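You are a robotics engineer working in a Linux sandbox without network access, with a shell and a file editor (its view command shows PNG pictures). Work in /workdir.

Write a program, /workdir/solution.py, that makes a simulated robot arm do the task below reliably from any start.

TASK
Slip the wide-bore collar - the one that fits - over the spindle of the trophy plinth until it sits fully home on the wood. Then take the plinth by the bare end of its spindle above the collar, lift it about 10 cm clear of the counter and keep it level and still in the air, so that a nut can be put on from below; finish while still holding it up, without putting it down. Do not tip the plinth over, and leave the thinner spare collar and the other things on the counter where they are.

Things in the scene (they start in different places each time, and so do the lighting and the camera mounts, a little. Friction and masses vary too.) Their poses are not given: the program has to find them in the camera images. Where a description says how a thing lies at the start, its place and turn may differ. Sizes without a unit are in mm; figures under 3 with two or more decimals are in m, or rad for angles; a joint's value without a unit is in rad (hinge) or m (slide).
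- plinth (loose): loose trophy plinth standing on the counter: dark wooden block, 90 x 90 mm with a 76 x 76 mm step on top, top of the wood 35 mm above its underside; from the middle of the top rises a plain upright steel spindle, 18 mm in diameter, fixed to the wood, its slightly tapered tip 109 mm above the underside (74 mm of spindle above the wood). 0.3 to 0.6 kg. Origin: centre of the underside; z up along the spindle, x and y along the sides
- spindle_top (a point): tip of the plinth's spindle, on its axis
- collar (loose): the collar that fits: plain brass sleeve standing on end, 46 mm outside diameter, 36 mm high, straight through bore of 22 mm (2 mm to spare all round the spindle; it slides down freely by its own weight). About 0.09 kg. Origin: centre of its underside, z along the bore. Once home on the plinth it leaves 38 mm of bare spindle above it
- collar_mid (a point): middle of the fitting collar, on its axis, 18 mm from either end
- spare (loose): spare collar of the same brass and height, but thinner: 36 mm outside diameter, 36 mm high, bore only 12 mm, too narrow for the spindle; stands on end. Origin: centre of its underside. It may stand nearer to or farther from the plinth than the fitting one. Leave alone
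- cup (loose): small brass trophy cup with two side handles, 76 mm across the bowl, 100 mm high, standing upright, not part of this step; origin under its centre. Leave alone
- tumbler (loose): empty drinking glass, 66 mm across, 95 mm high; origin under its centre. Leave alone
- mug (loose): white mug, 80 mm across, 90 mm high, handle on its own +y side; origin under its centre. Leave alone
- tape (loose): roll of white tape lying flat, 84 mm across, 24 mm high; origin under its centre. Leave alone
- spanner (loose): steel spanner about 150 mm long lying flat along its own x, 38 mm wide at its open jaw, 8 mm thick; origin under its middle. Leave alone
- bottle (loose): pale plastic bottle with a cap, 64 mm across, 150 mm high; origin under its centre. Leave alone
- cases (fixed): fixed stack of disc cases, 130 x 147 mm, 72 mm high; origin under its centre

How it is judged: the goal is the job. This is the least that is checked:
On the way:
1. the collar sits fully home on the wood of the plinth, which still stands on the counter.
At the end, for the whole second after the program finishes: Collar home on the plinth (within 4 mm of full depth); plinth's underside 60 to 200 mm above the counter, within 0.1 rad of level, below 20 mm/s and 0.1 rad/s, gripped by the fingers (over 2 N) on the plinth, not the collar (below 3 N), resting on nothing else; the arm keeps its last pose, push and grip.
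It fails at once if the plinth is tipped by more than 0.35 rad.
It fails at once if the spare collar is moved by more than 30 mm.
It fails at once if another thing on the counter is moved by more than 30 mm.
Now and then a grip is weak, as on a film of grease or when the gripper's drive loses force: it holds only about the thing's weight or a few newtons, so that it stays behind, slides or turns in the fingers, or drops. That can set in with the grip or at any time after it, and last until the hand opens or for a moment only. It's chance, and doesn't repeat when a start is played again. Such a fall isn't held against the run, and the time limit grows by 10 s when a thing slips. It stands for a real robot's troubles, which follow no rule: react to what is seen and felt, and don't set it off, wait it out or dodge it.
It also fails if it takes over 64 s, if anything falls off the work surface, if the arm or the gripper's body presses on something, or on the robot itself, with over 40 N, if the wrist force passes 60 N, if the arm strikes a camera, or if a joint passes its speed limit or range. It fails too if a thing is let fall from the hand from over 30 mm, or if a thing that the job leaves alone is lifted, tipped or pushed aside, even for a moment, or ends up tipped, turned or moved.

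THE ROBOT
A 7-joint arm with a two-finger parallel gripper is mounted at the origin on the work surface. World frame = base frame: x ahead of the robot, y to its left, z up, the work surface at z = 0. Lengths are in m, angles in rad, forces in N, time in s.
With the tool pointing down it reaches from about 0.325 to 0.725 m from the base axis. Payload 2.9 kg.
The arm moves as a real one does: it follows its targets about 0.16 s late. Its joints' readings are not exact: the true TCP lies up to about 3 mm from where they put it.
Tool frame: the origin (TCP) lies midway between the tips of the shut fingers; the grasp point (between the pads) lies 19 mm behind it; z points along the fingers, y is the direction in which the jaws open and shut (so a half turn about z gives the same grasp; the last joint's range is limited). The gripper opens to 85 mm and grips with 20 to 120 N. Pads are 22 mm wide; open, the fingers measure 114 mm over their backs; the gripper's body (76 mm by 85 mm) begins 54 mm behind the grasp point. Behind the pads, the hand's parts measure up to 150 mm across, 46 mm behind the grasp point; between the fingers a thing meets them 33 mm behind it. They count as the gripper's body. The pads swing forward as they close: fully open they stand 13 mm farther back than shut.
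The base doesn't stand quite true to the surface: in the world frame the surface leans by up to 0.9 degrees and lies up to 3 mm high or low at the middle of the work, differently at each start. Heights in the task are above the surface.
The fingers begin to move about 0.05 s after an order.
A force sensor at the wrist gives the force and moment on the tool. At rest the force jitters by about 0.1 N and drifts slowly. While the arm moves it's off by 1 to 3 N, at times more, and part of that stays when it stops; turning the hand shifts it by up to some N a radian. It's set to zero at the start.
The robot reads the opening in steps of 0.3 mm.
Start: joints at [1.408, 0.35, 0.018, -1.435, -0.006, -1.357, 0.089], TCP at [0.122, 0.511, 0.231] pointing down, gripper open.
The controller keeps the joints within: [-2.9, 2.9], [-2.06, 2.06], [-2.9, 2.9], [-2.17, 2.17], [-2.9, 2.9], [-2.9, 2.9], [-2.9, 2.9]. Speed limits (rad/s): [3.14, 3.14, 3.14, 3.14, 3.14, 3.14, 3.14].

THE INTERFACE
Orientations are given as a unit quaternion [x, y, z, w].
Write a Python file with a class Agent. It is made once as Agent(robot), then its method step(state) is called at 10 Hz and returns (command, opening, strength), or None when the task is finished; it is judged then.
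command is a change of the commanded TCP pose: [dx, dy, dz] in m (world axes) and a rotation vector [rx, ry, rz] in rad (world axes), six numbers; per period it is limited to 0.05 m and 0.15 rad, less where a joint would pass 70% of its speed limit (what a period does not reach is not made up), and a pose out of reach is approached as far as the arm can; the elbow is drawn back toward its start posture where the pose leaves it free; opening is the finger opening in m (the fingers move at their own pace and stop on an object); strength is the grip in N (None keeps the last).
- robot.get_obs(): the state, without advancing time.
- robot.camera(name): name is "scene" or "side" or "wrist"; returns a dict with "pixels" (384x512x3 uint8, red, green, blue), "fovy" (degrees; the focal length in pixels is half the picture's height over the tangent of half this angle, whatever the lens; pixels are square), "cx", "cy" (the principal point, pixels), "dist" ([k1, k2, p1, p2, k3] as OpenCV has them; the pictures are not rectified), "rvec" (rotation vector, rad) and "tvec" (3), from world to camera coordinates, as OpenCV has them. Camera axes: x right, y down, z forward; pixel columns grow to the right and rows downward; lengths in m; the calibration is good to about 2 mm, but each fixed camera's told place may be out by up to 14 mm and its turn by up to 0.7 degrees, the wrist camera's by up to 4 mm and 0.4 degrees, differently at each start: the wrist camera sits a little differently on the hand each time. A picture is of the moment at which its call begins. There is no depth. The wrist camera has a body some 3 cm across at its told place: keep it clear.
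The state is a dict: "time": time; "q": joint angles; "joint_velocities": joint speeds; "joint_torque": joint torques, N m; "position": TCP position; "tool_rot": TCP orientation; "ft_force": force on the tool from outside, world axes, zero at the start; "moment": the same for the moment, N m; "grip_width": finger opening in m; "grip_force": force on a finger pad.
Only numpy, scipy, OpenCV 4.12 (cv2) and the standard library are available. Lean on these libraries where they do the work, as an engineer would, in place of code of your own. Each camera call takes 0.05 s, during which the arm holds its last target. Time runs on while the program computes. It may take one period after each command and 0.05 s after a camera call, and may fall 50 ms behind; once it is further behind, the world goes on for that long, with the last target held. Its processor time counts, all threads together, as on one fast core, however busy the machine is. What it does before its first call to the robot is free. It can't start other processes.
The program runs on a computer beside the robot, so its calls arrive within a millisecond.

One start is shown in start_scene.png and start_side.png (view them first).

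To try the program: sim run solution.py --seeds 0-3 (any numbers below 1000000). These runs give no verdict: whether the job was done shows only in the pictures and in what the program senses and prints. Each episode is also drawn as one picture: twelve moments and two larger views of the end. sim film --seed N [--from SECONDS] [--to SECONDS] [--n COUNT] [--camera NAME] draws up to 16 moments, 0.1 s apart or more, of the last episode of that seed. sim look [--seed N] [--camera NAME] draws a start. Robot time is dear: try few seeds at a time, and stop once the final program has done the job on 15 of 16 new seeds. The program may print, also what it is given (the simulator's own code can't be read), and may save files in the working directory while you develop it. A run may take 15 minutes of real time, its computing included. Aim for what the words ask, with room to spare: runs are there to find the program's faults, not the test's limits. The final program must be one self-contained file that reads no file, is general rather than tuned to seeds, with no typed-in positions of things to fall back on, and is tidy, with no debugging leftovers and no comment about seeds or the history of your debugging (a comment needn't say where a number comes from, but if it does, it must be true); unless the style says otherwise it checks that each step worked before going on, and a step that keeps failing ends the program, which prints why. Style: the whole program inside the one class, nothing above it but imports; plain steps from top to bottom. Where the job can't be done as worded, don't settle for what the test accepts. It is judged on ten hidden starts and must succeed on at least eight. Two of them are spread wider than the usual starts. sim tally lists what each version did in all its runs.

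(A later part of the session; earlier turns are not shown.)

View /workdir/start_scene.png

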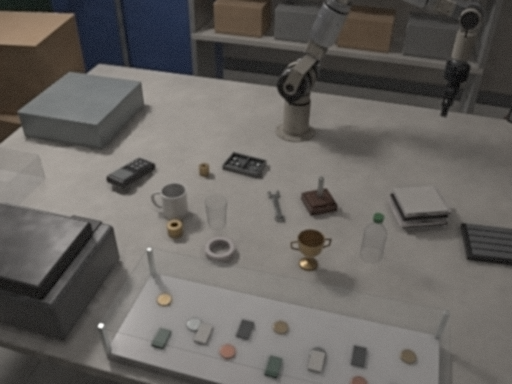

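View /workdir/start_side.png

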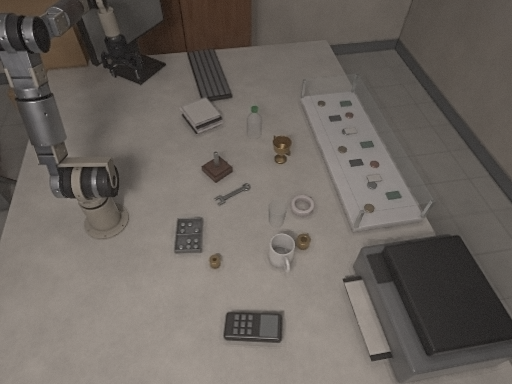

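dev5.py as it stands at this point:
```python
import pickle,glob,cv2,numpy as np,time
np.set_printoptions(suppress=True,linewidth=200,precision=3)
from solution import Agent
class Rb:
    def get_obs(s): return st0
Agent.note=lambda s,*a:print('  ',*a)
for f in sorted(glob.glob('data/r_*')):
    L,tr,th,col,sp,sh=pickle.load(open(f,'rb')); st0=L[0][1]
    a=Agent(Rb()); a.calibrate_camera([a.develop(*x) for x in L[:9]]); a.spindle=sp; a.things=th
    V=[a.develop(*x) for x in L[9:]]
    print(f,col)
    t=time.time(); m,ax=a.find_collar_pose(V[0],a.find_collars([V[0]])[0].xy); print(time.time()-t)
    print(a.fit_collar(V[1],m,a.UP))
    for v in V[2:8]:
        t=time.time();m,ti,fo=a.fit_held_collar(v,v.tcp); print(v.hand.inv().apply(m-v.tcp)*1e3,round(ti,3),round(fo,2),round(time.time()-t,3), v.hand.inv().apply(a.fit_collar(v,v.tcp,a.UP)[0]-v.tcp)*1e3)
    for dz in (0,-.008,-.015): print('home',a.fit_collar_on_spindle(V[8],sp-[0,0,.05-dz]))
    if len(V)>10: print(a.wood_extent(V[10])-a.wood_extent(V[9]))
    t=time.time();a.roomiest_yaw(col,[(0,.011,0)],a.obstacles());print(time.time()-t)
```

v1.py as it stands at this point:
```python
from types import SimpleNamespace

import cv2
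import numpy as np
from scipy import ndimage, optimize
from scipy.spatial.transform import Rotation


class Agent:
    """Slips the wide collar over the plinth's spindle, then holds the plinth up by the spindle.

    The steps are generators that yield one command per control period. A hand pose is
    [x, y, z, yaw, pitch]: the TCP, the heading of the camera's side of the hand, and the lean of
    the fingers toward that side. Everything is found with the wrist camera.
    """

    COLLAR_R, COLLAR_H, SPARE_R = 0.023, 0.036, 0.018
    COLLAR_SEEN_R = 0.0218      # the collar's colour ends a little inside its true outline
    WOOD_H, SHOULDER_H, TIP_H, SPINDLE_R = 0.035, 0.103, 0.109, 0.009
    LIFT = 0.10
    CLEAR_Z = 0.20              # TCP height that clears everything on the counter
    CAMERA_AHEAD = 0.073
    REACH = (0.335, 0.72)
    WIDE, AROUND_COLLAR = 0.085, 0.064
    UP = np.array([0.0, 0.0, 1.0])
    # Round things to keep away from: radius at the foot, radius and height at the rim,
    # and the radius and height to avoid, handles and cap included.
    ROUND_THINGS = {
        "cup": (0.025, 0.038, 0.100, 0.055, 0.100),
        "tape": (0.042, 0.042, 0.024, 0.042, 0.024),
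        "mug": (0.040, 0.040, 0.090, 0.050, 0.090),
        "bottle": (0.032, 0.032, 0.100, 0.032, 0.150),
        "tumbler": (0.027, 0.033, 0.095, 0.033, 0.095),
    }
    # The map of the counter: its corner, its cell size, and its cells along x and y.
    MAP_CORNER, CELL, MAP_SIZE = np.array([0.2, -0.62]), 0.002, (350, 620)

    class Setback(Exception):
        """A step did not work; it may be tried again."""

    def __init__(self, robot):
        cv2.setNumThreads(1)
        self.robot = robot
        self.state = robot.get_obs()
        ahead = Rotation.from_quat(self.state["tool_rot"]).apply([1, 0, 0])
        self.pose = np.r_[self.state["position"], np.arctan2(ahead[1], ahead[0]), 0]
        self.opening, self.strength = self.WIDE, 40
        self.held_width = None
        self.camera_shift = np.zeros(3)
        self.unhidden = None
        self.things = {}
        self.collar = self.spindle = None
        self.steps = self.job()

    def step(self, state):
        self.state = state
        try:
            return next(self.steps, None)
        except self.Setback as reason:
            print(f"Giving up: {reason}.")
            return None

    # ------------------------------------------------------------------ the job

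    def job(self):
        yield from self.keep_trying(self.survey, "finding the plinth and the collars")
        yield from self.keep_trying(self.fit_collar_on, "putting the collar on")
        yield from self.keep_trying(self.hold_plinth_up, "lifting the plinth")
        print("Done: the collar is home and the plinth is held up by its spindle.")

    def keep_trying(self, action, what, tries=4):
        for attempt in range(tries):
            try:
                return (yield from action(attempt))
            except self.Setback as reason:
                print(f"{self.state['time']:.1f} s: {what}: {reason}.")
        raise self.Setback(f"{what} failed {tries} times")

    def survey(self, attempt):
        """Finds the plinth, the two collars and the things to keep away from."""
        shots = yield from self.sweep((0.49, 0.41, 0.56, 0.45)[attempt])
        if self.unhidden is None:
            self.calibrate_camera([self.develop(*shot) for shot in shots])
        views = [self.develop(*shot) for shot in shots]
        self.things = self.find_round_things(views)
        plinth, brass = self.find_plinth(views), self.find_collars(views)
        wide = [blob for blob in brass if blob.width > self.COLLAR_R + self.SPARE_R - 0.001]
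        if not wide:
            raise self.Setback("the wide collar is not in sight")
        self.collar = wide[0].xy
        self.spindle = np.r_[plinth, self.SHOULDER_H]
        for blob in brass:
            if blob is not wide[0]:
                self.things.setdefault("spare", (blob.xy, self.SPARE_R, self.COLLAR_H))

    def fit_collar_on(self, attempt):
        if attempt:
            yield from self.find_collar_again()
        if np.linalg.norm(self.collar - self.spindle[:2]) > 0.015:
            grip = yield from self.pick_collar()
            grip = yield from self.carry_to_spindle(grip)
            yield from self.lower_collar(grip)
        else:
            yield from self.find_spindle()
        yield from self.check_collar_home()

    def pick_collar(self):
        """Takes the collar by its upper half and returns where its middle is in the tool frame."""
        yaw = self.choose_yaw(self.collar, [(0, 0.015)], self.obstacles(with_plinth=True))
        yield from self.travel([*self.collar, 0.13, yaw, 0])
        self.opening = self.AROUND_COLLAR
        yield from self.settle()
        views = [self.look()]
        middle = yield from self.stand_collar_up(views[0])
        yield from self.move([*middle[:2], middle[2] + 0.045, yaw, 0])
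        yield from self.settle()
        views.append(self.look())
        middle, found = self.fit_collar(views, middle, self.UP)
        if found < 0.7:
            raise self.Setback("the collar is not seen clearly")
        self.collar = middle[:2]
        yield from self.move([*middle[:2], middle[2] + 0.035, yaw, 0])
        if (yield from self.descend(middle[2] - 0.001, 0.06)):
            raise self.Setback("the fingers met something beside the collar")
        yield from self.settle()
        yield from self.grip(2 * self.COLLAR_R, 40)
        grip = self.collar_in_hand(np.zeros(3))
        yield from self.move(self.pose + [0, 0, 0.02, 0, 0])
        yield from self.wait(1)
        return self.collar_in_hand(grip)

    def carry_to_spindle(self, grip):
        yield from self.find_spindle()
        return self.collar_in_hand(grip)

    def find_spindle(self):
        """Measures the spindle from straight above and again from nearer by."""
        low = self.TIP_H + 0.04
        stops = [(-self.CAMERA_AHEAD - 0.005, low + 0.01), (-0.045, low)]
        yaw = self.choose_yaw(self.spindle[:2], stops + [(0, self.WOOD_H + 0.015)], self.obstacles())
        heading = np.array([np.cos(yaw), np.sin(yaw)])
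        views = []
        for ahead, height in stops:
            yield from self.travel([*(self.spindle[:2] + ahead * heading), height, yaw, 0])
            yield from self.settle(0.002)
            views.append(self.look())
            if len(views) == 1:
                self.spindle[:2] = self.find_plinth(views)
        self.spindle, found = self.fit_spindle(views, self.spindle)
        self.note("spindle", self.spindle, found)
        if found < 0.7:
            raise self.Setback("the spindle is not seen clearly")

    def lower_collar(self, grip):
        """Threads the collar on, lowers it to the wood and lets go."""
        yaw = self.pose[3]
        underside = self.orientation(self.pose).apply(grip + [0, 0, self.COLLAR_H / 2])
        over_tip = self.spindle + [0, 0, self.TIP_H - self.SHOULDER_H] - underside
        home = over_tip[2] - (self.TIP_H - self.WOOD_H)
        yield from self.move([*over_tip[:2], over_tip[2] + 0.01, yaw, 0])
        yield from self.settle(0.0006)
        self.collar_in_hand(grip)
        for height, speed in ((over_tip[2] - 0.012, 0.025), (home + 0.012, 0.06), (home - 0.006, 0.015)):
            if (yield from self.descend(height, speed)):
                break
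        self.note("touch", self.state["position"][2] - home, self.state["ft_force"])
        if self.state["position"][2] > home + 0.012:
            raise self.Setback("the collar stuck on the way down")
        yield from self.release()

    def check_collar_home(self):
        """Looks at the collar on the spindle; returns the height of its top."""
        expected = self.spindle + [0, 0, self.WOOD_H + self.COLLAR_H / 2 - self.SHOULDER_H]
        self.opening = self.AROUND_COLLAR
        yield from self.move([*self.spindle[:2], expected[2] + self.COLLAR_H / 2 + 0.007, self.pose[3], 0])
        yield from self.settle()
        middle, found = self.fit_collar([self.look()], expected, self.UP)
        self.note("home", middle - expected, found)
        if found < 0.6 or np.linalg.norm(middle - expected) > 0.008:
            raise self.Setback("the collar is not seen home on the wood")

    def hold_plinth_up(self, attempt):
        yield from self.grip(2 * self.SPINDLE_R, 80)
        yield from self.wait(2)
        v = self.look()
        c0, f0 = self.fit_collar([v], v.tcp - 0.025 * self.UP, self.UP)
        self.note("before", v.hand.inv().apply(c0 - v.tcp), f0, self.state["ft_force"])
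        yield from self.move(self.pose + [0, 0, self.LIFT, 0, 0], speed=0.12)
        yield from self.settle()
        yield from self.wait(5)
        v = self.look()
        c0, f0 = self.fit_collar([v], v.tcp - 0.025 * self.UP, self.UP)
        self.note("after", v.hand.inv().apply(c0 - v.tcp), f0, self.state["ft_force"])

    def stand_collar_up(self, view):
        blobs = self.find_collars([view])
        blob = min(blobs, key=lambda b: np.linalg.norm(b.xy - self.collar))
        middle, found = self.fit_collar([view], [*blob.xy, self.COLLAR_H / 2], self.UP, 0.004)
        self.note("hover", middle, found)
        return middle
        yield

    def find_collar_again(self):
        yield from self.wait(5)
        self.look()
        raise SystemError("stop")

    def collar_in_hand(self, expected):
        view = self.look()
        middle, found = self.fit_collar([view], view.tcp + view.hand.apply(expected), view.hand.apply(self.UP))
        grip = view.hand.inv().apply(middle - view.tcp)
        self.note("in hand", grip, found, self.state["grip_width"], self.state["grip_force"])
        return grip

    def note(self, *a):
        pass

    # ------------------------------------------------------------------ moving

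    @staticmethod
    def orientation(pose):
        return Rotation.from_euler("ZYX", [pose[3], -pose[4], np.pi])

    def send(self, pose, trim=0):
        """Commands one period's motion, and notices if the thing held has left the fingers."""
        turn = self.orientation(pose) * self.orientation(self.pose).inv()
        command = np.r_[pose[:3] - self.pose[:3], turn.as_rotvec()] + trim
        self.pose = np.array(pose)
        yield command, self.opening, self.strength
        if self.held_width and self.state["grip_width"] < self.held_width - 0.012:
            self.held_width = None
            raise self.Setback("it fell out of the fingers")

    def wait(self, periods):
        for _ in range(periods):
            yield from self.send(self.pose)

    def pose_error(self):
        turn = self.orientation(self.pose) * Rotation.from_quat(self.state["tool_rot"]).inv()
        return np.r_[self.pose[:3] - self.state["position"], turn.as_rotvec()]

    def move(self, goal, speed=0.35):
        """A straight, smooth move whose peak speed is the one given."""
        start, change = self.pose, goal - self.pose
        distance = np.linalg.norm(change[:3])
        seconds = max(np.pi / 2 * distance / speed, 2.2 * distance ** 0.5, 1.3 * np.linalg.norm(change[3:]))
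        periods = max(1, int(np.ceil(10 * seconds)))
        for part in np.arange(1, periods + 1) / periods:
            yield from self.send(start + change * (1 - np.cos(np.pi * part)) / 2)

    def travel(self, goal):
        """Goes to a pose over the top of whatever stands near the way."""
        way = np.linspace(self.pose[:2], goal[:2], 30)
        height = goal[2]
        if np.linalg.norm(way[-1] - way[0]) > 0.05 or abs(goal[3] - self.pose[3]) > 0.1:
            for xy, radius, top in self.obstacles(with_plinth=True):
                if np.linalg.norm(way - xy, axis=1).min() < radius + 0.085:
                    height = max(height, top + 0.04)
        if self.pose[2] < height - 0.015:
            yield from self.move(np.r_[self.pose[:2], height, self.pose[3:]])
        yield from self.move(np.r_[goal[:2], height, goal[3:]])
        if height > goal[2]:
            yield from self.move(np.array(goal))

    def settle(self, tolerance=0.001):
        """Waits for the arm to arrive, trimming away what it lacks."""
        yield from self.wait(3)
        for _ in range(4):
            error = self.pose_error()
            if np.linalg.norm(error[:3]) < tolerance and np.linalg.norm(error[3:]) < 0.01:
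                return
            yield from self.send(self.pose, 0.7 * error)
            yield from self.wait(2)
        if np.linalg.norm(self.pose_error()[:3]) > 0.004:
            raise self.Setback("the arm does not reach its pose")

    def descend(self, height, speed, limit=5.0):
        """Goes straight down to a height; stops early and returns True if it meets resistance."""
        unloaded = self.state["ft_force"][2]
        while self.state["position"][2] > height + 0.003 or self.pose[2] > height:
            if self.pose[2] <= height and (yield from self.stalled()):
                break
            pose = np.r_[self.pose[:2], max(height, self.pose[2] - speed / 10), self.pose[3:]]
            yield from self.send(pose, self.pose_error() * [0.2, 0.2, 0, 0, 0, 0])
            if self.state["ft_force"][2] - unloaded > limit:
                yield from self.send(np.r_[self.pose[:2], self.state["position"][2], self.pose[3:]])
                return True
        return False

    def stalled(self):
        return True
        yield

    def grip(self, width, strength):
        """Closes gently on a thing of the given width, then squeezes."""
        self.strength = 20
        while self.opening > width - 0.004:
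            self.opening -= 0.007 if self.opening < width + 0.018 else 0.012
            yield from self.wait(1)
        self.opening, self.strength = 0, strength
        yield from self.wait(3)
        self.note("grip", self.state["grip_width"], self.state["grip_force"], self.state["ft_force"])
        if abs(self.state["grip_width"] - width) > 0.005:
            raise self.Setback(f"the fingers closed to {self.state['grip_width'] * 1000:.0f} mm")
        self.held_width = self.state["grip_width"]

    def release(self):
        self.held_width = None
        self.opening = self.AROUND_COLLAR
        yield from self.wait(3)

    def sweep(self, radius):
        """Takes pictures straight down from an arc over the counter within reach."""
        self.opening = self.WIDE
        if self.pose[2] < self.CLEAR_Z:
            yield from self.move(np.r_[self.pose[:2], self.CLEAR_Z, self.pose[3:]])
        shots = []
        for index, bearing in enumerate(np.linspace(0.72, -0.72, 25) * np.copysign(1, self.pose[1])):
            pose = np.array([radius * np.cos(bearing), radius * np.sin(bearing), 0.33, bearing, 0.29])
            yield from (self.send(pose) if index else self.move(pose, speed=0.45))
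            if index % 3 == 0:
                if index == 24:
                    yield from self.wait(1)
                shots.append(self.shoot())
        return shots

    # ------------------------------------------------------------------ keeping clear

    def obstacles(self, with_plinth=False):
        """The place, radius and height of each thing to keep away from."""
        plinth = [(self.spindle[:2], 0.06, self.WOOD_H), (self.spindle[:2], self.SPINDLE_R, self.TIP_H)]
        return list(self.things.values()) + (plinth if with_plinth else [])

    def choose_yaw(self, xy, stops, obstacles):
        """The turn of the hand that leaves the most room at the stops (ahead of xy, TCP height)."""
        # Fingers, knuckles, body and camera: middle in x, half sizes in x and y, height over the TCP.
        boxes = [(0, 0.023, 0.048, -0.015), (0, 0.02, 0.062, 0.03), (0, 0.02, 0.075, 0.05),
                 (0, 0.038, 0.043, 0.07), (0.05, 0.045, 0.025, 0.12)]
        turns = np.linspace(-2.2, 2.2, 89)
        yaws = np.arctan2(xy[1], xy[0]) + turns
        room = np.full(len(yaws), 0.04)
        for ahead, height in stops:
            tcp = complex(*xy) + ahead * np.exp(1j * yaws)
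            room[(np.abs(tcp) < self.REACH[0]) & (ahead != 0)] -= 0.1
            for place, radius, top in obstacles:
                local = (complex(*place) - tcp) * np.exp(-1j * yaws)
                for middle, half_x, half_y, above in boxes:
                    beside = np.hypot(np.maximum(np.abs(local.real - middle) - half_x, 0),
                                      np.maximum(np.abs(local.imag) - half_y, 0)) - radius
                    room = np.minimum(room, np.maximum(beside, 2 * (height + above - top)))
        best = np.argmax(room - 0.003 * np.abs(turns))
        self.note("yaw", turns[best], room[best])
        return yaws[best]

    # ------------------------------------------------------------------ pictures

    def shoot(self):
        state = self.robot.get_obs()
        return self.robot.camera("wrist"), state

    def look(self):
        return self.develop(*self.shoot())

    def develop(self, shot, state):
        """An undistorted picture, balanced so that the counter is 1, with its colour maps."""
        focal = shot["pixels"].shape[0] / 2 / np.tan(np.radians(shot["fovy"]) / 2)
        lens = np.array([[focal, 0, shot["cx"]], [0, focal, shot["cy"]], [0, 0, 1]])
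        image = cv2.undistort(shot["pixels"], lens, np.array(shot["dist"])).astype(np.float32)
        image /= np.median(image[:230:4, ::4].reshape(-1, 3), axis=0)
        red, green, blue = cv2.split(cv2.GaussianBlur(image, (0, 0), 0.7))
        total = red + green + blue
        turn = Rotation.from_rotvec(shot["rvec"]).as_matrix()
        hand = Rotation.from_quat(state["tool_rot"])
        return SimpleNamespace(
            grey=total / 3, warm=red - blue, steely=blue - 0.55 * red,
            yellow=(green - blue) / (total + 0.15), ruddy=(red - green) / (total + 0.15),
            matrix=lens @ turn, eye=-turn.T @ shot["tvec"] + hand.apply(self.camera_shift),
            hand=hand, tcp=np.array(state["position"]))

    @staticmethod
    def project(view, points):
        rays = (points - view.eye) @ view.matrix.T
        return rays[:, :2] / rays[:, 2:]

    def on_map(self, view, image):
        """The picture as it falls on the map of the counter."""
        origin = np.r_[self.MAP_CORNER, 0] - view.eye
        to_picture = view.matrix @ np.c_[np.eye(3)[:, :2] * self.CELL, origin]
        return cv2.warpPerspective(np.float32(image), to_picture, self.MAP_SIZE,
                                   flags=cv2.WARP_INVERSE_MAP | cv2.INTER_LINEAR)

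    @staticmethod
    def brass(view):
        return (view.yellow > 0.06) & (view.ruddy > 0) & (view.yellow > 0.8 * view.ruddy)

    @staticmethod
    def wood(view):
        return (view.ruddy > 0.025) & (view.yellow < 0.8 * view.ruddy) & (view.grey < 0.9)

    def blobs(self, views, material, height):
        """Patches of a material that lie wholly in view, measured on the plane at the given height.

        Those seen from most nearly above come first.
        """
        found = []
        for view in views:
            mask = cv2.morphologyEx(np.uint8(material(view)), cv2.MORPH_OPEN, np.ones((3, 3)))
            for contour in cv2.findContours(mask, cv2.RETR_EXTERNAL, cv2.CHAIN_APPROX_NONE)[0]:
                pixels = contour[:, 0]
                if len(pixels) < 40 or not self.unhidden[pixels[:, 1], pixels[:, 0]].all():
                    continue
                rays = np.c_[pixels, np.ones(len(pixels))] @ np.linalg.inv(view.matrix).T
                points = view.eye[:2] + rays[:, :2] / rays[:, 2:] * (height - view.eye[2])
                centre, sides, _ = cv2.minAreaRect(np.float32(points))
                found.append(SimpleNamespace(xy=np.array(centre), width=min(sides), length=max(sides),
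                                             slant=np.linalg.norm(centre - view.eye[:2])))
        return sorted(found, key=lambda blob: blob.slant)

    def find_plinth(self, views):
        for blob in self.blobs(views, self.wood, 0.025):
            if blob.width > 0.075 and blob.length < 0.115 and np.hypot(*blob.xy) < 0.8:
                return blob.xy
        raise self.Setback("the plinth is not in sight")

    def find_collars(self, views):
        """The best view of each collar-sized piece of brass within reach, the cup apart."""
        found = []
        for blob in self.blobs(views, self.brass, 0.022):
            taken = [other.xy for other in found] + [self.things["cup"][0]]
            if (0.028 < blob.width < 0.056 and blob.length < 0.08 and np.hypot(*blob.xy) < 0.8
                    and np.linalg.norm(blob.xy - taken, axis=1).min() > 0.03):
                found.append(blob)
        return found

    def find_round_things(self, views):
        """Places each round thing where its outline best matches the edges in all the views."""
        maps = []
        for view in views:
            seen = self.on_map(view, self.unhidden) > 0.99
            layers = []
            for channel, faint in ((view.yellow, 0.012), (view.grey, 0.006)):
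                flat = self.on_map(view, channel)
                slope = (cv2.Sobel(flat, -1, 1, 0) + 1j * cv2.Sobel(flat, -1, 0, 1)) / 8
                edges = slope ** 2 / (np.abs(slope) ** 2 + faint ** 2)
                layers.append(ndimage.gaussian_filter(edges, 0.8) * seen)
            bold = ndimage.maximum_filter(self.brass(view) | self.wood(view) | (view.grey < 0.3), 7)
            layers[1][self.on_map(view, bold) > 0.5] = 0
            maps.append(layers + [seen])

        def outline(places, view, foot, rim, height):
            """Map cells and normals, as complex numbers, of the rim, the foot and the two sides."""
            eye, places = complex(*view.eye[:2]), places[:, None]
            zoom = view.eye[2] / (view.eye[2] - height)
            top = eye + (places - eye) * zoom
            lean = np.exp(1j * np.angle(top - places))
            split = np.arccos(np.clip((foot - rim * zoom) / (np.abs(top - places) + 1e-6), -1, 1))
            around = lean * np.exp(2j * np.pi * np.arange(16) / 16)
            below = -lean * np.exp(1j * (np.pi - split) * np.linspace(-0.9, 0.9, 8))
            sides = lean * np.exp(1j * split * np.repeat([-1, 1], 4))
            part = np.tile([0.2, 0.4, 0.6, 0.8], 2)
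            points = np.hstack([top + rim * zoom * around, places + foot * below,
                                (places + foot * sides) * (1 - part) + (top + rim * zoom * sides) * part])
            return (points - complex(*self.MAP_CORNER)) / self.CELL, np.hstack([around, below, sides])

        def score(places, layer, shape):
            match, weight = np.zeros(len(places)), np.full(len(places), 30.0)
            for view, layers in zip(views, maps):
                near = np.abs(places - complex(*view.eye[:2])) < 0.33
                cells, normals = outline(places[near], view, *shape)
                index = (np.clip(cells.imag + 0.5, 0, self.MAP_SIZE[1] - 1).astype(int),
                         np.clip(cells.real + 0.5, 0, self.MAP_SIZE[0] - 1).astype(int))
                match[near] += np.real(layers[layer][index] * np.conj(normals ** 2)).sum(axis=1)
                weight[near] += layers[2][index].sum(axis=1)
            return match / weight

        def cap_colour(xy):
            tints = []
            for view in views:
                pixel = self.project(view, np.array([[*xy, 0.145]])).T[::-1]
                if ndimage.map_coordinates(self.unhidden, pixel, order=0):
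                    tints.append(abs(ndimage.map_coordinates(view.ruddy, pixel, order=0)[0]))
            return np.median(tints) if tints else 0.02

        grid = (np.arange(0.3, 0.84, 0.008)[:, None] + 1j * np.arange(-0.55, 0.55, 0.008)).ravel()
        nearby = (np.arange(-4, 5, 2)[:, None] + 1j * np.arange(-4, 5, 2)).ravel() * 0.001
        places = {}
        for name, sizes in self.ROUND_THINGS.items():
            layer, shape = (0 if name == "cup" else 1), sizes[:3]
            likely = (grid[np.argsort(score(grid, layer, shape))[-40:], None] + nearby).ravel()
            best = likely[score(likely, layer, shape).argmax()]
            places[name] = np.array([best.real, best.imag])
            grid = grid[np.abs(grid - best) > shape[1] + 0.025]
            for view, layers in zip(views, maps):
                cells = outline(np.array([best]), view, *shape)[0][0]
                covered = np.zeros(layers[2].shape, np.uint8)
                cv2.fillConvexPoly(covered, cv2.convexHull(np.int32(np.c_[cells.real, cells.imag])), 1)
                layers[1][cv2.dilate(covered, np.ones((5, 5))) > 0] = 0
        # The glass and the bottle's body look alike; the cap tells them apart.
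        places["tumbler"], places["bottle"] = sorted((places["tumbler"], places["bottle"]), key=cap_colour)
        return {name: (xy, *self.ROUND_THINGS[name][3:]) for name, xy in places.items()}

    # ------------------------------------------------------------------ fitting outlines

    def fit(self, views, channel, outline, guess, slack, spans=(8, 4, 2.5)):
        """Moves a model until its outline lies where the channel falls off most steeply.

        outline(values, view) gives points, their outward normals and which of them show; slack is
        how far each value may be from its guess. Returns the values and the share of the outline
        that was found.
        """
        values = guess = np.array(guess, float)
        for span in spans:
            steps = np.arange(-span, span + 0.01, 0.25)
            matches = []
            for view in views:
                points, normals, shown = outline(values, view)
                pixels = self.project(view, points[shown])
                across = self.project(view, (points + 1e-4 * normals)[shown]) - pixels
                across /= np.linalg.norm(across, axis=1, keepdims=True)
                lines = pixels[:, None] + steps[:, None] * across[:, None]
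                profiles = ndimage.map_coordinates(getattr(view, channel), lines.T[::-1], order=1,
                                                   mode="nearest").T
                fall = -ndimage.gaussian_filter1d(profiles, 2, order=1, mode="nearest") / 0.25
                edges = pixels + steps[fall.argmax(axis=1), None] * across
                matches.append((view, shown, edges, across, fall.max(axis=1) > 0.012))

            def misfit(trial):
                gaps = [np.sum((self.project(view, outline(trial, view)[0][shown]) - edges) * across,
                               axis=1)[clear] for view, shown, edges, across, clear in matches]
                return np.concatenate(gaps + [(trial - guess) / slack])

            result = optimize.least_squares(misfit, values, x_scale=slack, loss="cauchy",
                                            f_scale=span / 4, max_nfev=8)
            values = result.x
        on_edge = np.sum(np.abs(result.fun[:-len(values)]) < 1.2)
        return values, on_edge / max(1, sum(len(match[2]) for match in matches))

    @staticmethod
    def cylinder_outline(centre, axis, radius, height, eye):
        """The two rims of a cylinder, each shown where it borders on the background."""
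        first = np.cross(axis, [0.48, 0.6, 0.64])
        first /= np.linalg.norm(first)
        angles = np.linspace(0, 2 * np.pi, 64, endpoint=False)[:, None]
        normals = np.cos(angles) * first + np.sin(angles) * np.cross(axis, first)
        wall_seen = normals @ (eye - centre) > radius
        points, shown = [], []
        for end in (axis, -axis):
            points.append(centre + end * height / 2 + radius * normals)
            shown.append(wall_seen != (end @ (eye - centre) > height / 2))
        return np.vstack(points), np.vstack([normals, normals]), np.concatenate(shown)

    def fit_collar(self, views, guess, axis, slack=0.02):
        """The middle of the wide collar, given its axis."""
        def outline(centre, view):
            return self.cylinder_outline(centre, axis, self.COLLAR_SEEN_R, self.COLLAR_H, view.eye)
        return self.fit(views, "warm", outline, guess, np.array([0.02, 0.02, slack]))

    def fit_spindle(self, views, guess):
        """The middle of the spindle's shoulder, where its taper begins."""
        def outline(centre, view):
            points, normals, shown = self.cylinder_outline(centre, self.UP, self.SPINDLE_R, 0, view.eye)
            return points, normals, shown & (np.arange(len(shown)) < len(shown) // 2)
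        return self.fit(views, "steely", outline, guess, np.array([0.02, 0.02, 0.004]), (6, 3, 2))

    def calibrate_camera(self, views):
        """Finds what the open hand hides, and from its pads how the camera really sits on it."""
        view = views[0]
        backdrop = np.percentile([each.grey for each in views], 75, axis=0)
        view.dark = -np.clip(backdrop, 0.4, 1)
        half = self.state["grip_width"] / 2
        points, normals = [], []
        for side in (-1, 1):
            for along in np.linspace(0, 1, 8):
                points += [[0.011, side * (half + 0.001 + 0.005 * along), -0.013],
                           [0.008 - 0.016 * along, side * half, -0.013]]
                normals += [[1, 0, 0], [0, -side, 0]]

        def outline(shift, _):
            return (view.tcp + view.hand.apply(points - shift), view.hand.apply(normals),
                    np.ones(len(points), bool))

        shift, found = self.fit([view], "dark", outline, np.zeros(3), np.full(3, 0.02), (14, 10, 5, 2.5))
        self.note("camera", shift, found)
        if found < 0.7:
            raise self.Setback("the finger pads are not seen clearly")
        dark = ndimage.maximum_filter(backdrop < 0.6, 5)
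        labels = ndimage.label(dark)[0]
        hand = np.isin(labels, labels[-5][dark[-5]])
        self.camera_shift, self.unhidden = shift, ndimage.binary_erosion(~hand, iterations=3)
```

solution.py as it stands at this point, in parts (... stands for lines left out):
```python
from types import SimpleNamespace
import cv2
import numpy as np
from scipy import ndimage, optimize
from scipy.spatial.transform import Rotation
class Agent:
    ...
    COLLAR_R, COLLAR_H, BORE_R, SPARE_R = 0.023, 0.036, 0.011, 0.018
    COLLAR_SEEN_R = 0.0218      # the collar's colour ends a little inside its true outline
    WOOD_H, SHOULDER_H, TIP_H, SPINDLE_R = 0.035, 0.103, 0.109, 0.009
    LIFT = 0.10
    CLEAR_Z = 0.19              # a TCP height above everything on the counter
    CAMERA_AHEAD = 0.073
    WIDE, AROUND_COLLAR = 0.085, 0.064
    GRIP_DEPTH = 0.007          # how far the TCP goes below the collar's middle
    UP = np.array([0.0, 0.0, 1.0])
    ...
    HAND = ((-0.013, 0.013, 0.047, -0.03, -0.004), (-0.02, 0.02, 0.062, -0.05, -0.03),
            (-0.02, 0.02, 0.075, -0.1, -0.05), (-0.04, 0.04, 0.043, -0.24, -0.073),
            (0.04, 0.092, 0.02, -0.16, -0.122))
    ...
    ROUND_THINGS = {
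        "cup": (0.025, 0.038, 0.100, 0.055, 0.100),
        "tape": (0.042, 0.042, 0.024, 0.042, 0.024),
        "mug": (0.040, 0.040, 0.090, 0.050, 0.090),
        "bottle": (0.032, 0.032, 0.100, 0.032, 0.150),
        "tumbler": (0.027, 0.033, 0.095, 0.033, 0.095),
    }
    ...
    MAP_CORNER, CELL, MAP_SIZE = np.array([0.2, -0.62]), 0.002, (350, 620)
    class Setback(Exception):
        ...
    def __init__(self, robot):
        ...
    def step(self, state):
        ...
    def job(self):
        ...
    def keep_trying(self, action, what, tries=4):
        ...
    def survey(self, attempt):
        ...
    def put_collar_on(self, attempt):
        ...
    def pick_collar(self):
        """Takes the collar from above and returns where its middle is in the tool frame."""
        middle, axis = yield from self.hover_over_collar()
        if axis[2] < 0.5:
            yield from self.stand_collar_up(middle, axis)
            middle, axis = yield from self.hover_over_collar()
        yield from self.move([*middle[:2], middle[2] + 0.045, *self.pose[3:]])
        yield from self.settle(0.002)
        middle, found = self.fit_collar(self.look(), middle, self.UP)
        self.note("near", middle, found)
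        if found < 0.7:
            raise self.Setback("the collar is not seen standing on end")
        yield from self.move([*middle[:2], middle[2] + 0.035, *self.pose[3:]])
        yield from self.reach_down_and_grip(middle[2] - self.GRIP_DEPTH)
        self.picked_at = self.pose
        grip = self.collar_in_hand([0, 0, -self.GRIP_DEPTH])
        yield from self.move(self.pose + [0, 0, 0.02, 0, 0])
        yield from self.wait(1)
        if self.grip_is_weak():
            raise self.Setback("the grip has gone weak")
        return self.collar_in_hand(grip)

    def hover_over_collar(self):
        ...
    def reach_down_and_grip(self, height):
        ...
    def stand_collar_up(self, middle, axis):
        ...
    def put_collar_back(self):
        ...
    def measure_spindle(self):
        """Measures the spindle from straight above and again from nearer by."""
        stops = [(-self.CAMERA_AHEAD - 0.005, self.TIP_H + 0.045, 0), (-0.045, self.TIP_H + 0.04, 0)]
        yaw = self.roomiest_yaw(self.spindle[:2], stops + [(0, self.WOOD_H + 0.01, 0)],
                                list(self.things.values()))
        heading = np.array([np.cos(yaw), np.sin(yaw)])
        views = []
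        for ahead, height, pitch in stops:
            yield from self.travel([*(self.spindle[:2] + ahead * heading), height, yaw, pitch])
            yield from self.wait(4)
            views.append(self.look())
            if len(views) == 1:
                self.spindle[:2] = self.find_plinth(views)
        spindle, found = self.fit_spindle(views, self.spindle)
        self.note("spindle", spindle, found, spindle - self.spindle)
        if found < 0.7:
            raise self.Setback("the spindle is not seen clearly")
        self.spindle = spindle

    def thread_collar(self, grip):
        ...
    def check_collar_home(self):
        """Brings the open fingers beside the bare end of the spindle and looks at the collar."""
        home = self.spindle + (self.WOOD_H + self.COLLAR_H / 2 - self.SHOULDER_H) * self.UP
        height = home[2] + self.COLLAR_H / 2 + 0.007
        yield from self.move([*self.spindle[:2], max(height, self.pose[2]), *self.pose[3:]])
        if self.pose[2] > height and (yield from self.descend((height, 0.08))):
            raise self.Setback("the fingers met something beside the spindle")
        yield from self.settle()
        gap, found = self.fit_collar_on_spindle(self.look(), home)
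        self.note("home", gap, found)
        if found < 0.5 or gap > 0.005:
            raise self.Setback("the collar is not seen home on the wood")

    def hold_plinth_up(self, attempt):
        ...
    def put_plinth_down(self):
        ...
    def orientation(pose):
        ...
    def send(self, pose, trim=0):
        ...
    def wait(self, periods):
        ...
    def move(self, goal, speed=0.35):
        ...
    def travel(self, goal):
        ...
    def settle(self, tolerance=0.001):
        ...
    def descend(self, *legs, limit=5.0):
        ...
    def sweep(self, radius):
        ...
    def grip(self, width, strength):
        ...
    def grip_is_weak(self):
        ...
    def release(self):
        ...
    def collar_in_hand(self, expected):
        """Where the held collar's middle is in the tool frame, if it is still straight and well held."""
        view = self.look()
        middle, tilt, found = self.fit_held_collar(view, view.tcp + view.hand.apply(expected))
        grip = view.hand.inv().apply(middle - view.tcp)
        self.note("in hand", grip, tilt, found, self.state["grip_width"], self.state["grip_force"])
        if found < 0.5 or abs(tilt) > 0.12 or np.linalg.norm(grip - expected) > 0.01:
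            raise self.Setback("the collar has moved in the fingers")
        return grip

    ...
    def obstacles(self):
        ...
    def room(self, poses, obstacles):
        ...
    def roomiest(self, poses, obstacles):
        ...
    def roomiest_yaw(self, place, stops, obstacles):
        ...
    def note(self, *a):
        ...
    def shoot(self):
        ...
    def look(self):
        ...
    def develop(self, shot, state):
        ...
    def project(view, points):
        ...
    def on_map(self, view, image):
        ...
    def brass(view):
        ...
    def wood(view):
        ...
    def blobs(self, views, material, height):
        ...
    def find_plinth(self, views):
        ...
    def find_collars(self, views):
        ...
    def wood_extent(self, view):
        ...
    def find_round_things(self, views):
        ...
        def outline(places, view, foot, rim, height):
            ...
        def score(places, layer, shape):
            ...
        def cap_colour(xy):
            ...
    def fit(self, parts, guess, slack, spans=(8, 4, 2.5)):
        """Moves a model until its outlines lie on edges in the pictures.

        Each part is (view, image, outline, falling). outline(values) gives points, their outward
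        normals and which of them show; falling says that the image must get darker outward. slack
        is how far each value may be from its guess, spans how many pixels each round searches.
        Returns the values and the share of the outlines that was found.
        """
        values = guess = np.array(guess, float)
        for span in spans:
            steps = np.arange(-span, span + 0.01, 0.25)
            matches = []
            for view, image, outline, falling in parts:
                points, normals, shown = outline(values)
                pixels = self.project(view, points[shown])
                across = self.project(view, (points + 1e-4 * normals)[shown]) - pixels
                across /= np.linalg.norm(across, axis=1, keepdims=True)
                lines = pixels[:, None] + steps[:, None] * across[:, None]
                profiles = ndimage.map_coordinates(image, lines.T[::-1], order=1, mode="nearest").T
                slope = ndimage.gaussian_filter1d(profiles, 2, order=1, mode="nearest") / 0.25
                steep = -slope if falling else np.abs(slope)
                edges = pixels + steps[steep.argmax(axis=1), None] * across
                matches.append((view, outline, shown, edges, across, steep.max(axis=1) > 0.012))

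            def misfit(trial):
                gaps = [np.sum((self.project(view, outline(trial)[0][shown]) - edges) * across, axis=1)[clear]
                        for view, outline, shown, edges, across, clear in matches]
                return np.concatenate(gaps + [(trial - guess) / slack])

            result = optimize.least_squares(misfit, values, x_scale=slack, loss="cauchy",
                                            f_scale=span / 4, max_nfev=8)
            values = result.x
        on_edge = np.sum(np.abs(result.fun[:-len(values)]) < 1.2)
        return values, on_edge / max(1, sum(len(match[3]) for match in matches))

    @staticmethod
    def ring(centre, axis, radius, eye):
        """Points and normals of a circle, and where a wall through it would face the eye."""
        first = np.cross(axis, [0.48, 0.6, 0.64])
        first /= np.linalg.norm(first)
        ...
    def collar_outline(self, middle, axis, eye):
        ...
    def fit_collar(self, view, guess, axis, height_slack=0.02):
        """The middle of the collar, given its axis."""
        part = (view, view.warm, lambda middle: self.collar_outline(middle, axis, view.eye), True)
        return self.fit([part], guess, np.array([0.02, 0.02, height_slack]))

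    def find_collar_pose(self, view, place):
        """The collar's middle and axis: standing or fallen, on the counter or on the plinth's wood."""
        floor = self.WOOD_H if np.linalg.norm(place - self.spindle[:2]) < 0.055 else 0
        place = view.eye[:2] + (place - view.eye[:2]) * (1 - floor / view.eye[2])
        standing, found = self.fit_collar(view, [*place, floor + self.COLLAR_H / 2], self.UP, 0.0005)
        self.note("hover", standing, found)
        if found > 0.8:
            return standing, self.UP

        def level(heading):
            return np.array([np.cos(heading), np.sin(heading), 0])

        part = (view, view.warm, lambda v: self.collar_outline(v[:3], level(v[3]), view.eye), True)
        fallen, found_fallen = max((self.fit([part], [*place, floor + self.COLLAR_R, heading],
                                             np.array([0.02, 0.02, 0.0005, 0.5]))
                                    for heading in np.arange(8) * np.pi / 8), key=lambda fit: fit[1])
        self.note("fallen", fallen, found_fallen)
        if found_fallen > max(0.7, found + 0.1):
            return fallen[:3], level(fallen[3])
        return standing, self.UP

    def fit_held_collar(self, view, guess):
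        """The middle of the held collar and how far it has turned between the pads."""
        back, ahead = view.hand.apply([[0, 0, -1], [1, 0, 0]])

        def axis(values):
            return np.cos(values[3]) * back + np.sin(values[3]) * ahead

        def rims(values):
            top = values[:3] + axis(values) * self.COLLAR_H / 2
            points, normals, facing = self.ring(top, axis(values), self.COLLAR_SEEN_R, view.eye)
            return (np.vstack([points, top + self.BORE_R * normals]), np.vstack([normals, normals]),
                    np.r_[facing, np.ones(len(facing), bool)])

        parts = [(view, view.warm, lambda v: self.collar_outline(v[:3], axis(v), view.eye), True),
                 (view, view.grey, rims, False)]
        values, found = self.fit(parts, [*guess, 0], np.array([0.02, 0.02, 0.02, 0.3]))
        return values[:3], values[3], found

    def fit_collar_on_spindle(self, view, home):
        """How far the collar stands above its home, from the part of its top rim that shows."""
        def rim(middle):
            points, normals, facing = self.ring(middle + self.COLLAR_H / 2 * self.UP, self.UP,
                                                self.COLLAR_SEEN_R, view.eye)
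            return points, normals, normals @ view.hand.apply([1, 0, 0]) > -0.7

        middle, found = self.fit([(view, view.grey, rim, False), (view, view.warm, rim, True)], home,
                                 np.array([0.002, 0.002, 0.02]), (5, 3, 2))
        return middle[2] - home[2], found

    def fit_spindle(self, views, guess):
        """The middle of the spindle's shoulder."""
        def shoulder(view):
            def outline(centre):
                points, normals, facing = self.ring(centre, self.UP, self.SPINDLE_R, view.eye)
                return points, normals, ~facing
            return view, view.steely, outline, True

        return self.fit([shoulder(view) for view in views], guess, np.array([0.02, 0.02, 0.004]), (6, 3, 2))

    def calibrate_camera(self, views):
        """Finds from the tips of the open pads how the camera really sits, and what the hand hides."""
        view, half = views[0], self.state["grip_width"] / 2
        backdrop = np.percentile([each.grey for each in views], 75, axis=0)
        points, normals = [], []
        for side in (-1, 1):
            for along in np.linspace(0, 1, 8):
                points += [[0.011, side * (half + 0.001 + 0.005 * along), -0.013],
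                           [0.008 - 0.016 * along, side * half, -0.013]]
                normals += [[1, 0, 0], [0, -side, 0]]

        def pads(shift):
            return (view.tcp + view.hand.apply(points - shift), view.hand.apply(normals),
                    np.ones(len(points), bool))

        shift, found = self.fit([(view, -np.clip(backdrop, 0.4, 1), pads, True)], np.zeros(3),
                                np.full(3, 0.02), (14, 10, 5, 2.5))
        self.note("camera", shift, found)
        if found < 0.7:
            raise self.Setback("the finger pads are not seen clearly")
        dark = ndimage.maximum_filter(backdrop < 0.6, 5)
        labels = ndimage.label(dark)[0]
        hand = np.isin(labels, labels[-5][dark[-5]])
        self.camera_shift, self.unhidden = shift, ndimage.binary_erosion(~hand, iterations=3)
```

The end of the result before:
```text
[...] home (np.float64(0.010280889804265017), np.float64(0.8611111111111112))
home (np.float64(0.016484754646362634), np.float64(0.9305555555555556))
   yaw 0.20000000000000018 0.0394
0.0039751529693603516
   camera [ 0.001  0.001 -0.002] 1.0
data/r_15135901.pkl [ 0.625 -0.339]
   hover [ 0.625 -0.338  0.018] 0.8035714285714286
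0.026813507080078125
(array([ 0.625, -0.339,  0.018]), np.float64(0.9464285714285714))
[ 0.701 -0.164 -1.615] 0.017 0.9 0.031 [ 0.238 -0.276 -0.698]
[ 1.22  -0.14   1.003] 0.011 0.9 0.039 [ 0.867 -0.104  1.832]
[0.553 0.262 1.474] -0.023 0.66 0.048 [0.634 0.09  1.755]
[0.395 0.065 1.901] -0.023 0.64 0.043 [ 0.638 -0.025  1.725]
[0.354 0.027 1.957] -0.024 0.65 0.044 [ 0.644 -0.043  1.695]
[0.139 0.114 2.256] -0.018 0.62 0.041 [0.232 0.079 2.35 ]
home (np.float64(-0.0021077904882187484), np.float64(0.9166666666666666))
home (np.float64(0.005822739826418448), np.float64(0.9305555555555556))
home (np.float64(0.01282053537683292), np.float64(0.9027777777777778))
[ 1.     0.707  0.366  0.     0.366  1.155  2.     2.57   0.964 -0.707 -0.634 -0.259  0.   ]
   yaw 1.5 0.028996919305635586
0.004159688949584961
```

```bash
cd /workdir; python3 - <<'E'
s=open('solution.py').read()
def rep(a,b):
    global s
    assert s.count(a)==1,a
    s=s.replace(a,b)
rep('''Returns the values and the share of the outlines that was found.''','''Returns the values and, for each part, the share of its outline that was found.''')
rep('''            def misfit(trial):
                gaps = [np.sum((self.project(view, outline(trial)[0][shown]) - edges) * across, axis=1)[clear]
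                        for view, outline, shown, edges, across, clear in matches]
                return np.concatenate(gaps + [(trial - guess) / slack])

            result = optimize.least_squares(misfit, values, x_scale=slack, loss="cauchy",
                                            f_scale=span / 4, max_nfev=8)
            values = result.x
        on_edge = np.sum(np.abs(result.fun[:-len(values)]) < 1.2)
        return values, on_edge / max(1, sum(len(match[3]) for match in matches))
''','''            def gaps(trial):
                return [np.sum((self.project(view, outline(trial)[0][shown]) - edges) * across, axis=1)[clear]
                        for view, outline, shown, edges, across, clear in matches]

            shares = optimize.least_squares(lambda x: np.concatenate(gaps(guess + x * slack) + [x]),
                                            np.clip((values - guess) / slack, -0.99, 0.99), bounds=(-1, 1),
                                            method="dogbox", loss="cauchy", f_scale=span / 4, max_nfev=8).x
            values = guess + shares * slack
        return values, [np.sum(np.abs(gap) < 1.2) / max(1, match[2].sum())
                        for gap, match in zip(gaps(values), matches)]
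'''.replace("shares","scaled"))
rep('''        return self.fit([part], guess, np.array([0.02, 0.02, height_slack]))''','''        middle, (found,) = self.fit([part], guess, np.array([0.02, 0.02, height_slack]))
        return middle, found''')
rep("self.UP, 0.0005)","self.UP, 0.004)")
rep('''        fallen, found_fallen = max((self.fit([part], [*place, floor + self.COLLAR_R, heading],
                                             np.array([0.02, 0.02, 0.0005, 0.5]))
                                    for heading in np.arange(8) * np.pi / 8), key=lambda fit: fit[1])''',
'''        fits = [self.fit([part], [*place, floor + self.COLLAR_R, heading], np.array([0.02, 0.02, 0.004, 0.5]))
                for heading in np.arange(8) * np.pi / 8]
        fallen, (found_fallen,) = max(fits, key=lambda fit: fit[1])''')
rep('''np.array([0.02, 0.02, 0.02, 0.3]))
        return values[:3], values[3], found''','''np.array([0.02, 0.02, 0.02, 0.6]))
        self.note("shares", found)
        return values[:3], values[3], found[0]''')
rep('''np.array([0.002, 0.002, 0.02]), (5, 3, 2))
        return middle[2] - home[2], found''','''np.array([0.003, 0.003, 0.03]), (5, 3, 2))
        return middle[2] - home[2], max(found)''')
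rep('''        return self.fit([shoulder(view) for view in views], guess, np.array([0.02, 0.02, 0.004]), (6, 3, 2))''',
'''        centre, found = self.fit([shoulder(view) for view in views], guess, np.full(3, 0.012), (6, 3, 2))
        return centre, min(found)''')
rep("shift, found = self.fit([(view, -np.clip(backdrop, 0.4, 1), pads, True)], np.zeros(3),\n                                np","shift, (found,) = self.fit([(view, -np.clip(backdrop, 0.4, 1), pads, True)], np.zeros(3),\n                                   np")
rep("gap > 0.005","gap > 0.007")
rep("if found < 0.5 or abs(tilt)","if found < 0.6 or abs(tilt)")
rep("        if found < 0.7:\n            raise self.Setback(\"the spindle is","        if found < 0.6:\n            raise self.Setback(\"the spindle is")
open('solution.py','w').write(s)
E
cat >> dev5.py <<'E'
    print('spindle',a.fit_spindle(V[4:6],np.r_[a.find_plinth(V[4:5]),.103]),sp)
    from scipy.spatial.transform import Rotation as R
    v=V[5];h=v.hand
    for an in (-.5,-.3,-.15,.15,.3,.5):
        v.hand=h*R.from_rotvec([0,an,0]); print('tilt',an,a.fit_held_collar(v,v.tcp)[1:])
E
python3 dev5.py | sed 's/np.float64//g'
```

```text
   camera [0.001 0.001 0.002] 1.0
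data/r_15127220.pkl [ 0.561 -0.384]
   hover [ 0.561 -0.384  0.014] 0.8392857142857143
0.019015073776245117
(array([ 0.561, -0.384,  0.013]), (0.9107142857142857))
   shares [(0.9821428571428571), (0.6764705882352942)]
[-0.063 -0.079 -0.437] 0.002 0.98 0.026 [-0.248  0.039 -0.173]
   shares [(0.9285714285714286), (0.6029411764705882)]
[-0.003 -0.082 -0.386] 0.004 0.93 0.029 [-0.1    0.037 -0.28 ]
   shares [(1.0), (0.5441176470588235)]
[ 0.385 -0.049  5.106] -0.006 1.0 0.027 [0.393 0.055 5.1  ]
   shares [(1.0), (0.5294117647058824)]
[ 0.407 -0.017  5.123] -0.008 1.0 0.031 [0.417 0.01  5.11 ]
   shares [(1.0), (0.5)]
[ 0.28  -0.052  5.314] -0.007 1.0 0.028 [0.336 0.049 5.264]
   shares [(0.9464285714285714), (0.5588235294117647)]
[-0.479 -0.036  6.137] 0.01 0.95 0.031 [-0.723  0.025  6.526]
home ((-0.0015388023788378696), (1.0))
home ((0.006473039831653503), (1.0))
home ((0.013605921172570964), (0.8611111111111112))
   yaw 1.1 0.024745114319884087
0.002407550811767578
spindle (array([0.502, 0.176, 0.1  ]), (1.0)) [0.502 0.176 0.1  ]
   shares [(0.7321428571428571), (0.41935483870967744)]
tilt -0.5 ((-0.36292807760708234), (0.7321428571428571))
   shares [(1.0), (0.5441176470588235)]
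tilt -0.3 ((-0.30796444094232034), (1.0))
   shares [(1.0), (0.5294117647058824)]
tilt -0.15 ((-0.15730181060767318), (1.0))
   shares [(1.0), (0.6029411764705882)]
tilt 0.15 ((0.14139738607141736), (1.0))
   shares [(0.7321428571428571), (0.4857142857142857)]
tilt 0.3 ((-0.029542604460743395), (0.7321428571428571))
   shares [(0.7142857142857143), (0.4)]
tilt 0.5 ((0.16186658173334462), (0.7142857142857143))
   camera [ 0.004  0.003 -0.001] 1.0
data/r_15130858.pkl [ 0.581 -0.192]
   hover [ 0.582 -0.192  0.016] 0.8571428571428571
0.016294002532958984
(array([ 0.582, -0.193,  0.016]), (0.9464285714285714))
   shares [(0.9642857142857143), (0.4411764705882353)]
[ 0.434  0.045 -3.04 ] -0.007 0.96 0.028 [ 0.478  0.02  -2.895]
   shares [(0.9642857142857143), (0.47058823529411764)]
[ 0.555  0.071 -3.021] -0.013 0.96 0.029 [ 0.524  0.042 -2.788]
   shares [(0.9642857142857143), (0.8676470588235294)]
[ 1.232  0.013 -3.686] 0.022 0.96 0.026 [ 0.725 -0.07  -2.813]
   shares [(1.0), (0.8970588235294118)]
[ 1.233  0.057 -3.744] 0.023 1.0 0.024 [ 0.689 -0.054 -2.783]
   shares [(0.9821428571428571), (0.8823529411764706)]
[ 1.245  0.066 -3.752] 0.023 0.98 0.024 [ 0.736 -0.023 -2.848]
   shares [(0.9642857142857143), (0.7941176470588235)]
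[ 0.885 -0.005 -3.337] 0.03 0.96 0.024 [ 0.399 -0.07  -2.393]
home ((0.002177877701119234), (0.8333333333333334))
home ((0.010284363786006445), (0.8611111111111112))
home ((0.01710447921378036), (0.8611111111111112))
[ 1.     0.966  0.866  0.707  0.5    0.259  0.     0.    -0.134 -0.707 -0.732 -0.966 -1.   ]
   yaw -0.40000000000000013 0.011040703703751167
0.0022745132446289062
spindle (array([0.609, 0.186, 0.104]), (1.0)) [0.609 0.186 0.104]
   shares [(0.6428571428571429), (0.2641509433962264)]
tilt -0.5 ((0.17979855869806255), (0.6428571428571429))
   shares [(0.9821428571428571), (0.8955223880597015)]
tilt -0.3 ((-0.27729816075592), (0.9821428571428571))
   shares [(1.0), (0.8823529411764706)]
tilt -0.15 ((-0.12745353806217735), (1.0))
   shares [(1.0), (0.8970588235294118)]
tilt 0.15 ((0.1726136727122868), (1.0))
   shares [(1.0), (0.8823529411764706)]
tilt 0.3 ((0.3222865034604368), (1.0))
   shares [(0.8571428571428571), (0.3188405797101449)]
tilt 0.5 ((0.2293001341321661), (0.8571428571428571))
   camera [0.002 0.002 0.001] 0.96875
data/r_15131539.pkl [ 0.483 -0.242]
   hover [ 0.483 -0.242  0.018] 0.8392857142857143
0.01848006248474121
(array([ 0.483, -0.242,  0.017]), (0.9285714285714286))
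   shares [(0.9642857142857143), (0.7313432835820896)]
[-0.01   0.099 -1.534] 0.02 0.96 0.026 [-0.458  0.154 -0.723]
   shares [(0.9821428571428571), (0.7611940298507462)]
[-0.012  0.092 -1.533] 0.015 0.98 0.026 [-0.48   0.091 -0.639]
   shares [(0.9642857142857143), (0.75)]
[ 0.093  0.137 -1.384] 0.018 0.96 0.029 [-0.029  0.172 -0.958]
   shares [(0.9642857142857143), (0.6911764705882353)]
[-0.012  0.087 -1.18 ] 0.008 0.96 0.049 [-0.209  0.077 -0.818]
   shares [(0.9821428571428571), (0.6911764705882353)]
[-0.333  0.076 -0.649] -0.007 0.98 0.05 [-0.254  0.077 -0.723]
   shares [(0.9642857142857143), (0.7164179104477612)]
[-0.665  0.101 -0.71 ] 0.036 0.96 0.041 [-1.132  0.007  0.221]
home ((0.0019934712191691586), (1.0))
home ((0.010339261721010594), (1.0))
home ((0.016602442716038335), (0.9722222222222222))
   yaw 0.20000000000000018 0.0394
0.002348661422729492
spindle (array([0.538, 0.289, 0.1  ]), (1.0)) [0.538 0.289 0.1  ]
   shares [(0.375), (0.5535714285714286)]
tilt -0.5 ((0.17859492312442327), (0.375))
   shares [(0.9642857142857143), (0.7761194029850746)]
tilt -0.3 ((-0.2901896484322588), (0.9642857142857143))
   shares [(0.9642857142857143), (0.7352941176470589)]
tilt -0.15 ((-0.14284975106502026), (0.9642857142857143))
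   shares [(0.9821428571428571), (0.6911764705882353)]
tilt 0.15 ((0.15771102805379766), (0.9821428571428571))
   shares [(0.9821428571428571), (0.8088235294117647)]
tilt 0.3 ((0.29480323201838227), (0.9821428571428571))
   shares [(0.9107142857142857), (0.36231884057971014)]
tilt 0.5 ((0.19110513274024457), (0.9107142857142857))
   camera [ 0.001  0.001 -0.002] 1.0
data/r_15135901.pkl [ 0.625 -0.339]
   hover [ 0.625 -0.338  0.018] 0.7857142857142857
   fallen [ 0.624 -0.341  0.019  0.443] 0.5535714285714286
0.31786680221557617
(array([ 0.625, -0.339,  0.018]), (0.9464285714285714))
   shares [(0.9642857142857143), (0.8382352941176471)]
[ 0.701 -0.164 -1.615] 0.017 0.96 0.033 [ 0.238 -0.276 -0.698]
   shares [(0.9642857142857143), (0.8529411764705882)]
[ 1.22  -0.14   1.002] 0.011 0.96 0.043 [ 0.868 -0.104  1.832]
   shares [(0.8571428571428571), (0.4925373134328358)]
[0.568 0.272 1.45 ] -0.022 0.86 0.05 [0.633 0.09  1.756]
   shares [(0.9464285714285714), (0.3880597014925373)]
[0.394 0.065 1.903] -0.023 0.95 0.049 [ 0.638 -0.025  1.725]
   shares [(0.9464285714285714), (0.40298507462686567)]
[0.355 0.027 1.957] -0.024 0.95 0.046 [ 0.644 -0.043  1.695]
   shares [(0.875), (0.40298507462686567)]
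[0.139 0.113 2.256] -0.018 0.88 0.044 [0.232 0.079 2.35 ]
home ((-0.002107585443746944), (1.0))
home ((0.0058692406096579955), (1.0))
home ((0.012849406565106247), (1.0))
[ 1.     0.707  0.366  0.     0.366  1.155  2.     2.57   0.964 -0.707 -0.634 -0.259  0.   ]
   yaw 1.5 0.028996919305635586
0.003985404968261719
spindle (array([0.658, 0.089, 0.103]), (1.0)) [0.658 0.089 0.103]
   shares [(0.5625), (0.5625)]
tilt -0.5 ((0.07507261448587649), (0.5625))
   shares [(0.9464285714285714), (0.4925373134328358)]
tilt -0.3 ((-0.3242738082557769), (0.9464285714285714))
   shares [(0.9464285714285714), (0.40298507462686567)]
tilt -0.15 ((-0.17264331039884462), (0.9464285714285714))
   shares [(0.9464285714285714), (0.40298507462686567)]
tilt 0.15 ((0.12710241565340621), (0.9464285714285714))
   shares [(0.9642857142857143), (0.5294117647058824)]
tilt 0.3 ((0.09267467248971463), (0.9642857142857143))
   shares [(0.875), (0.463768115942029)]
tilt 0.5 ((0.2501419908257897), (0.875))
```

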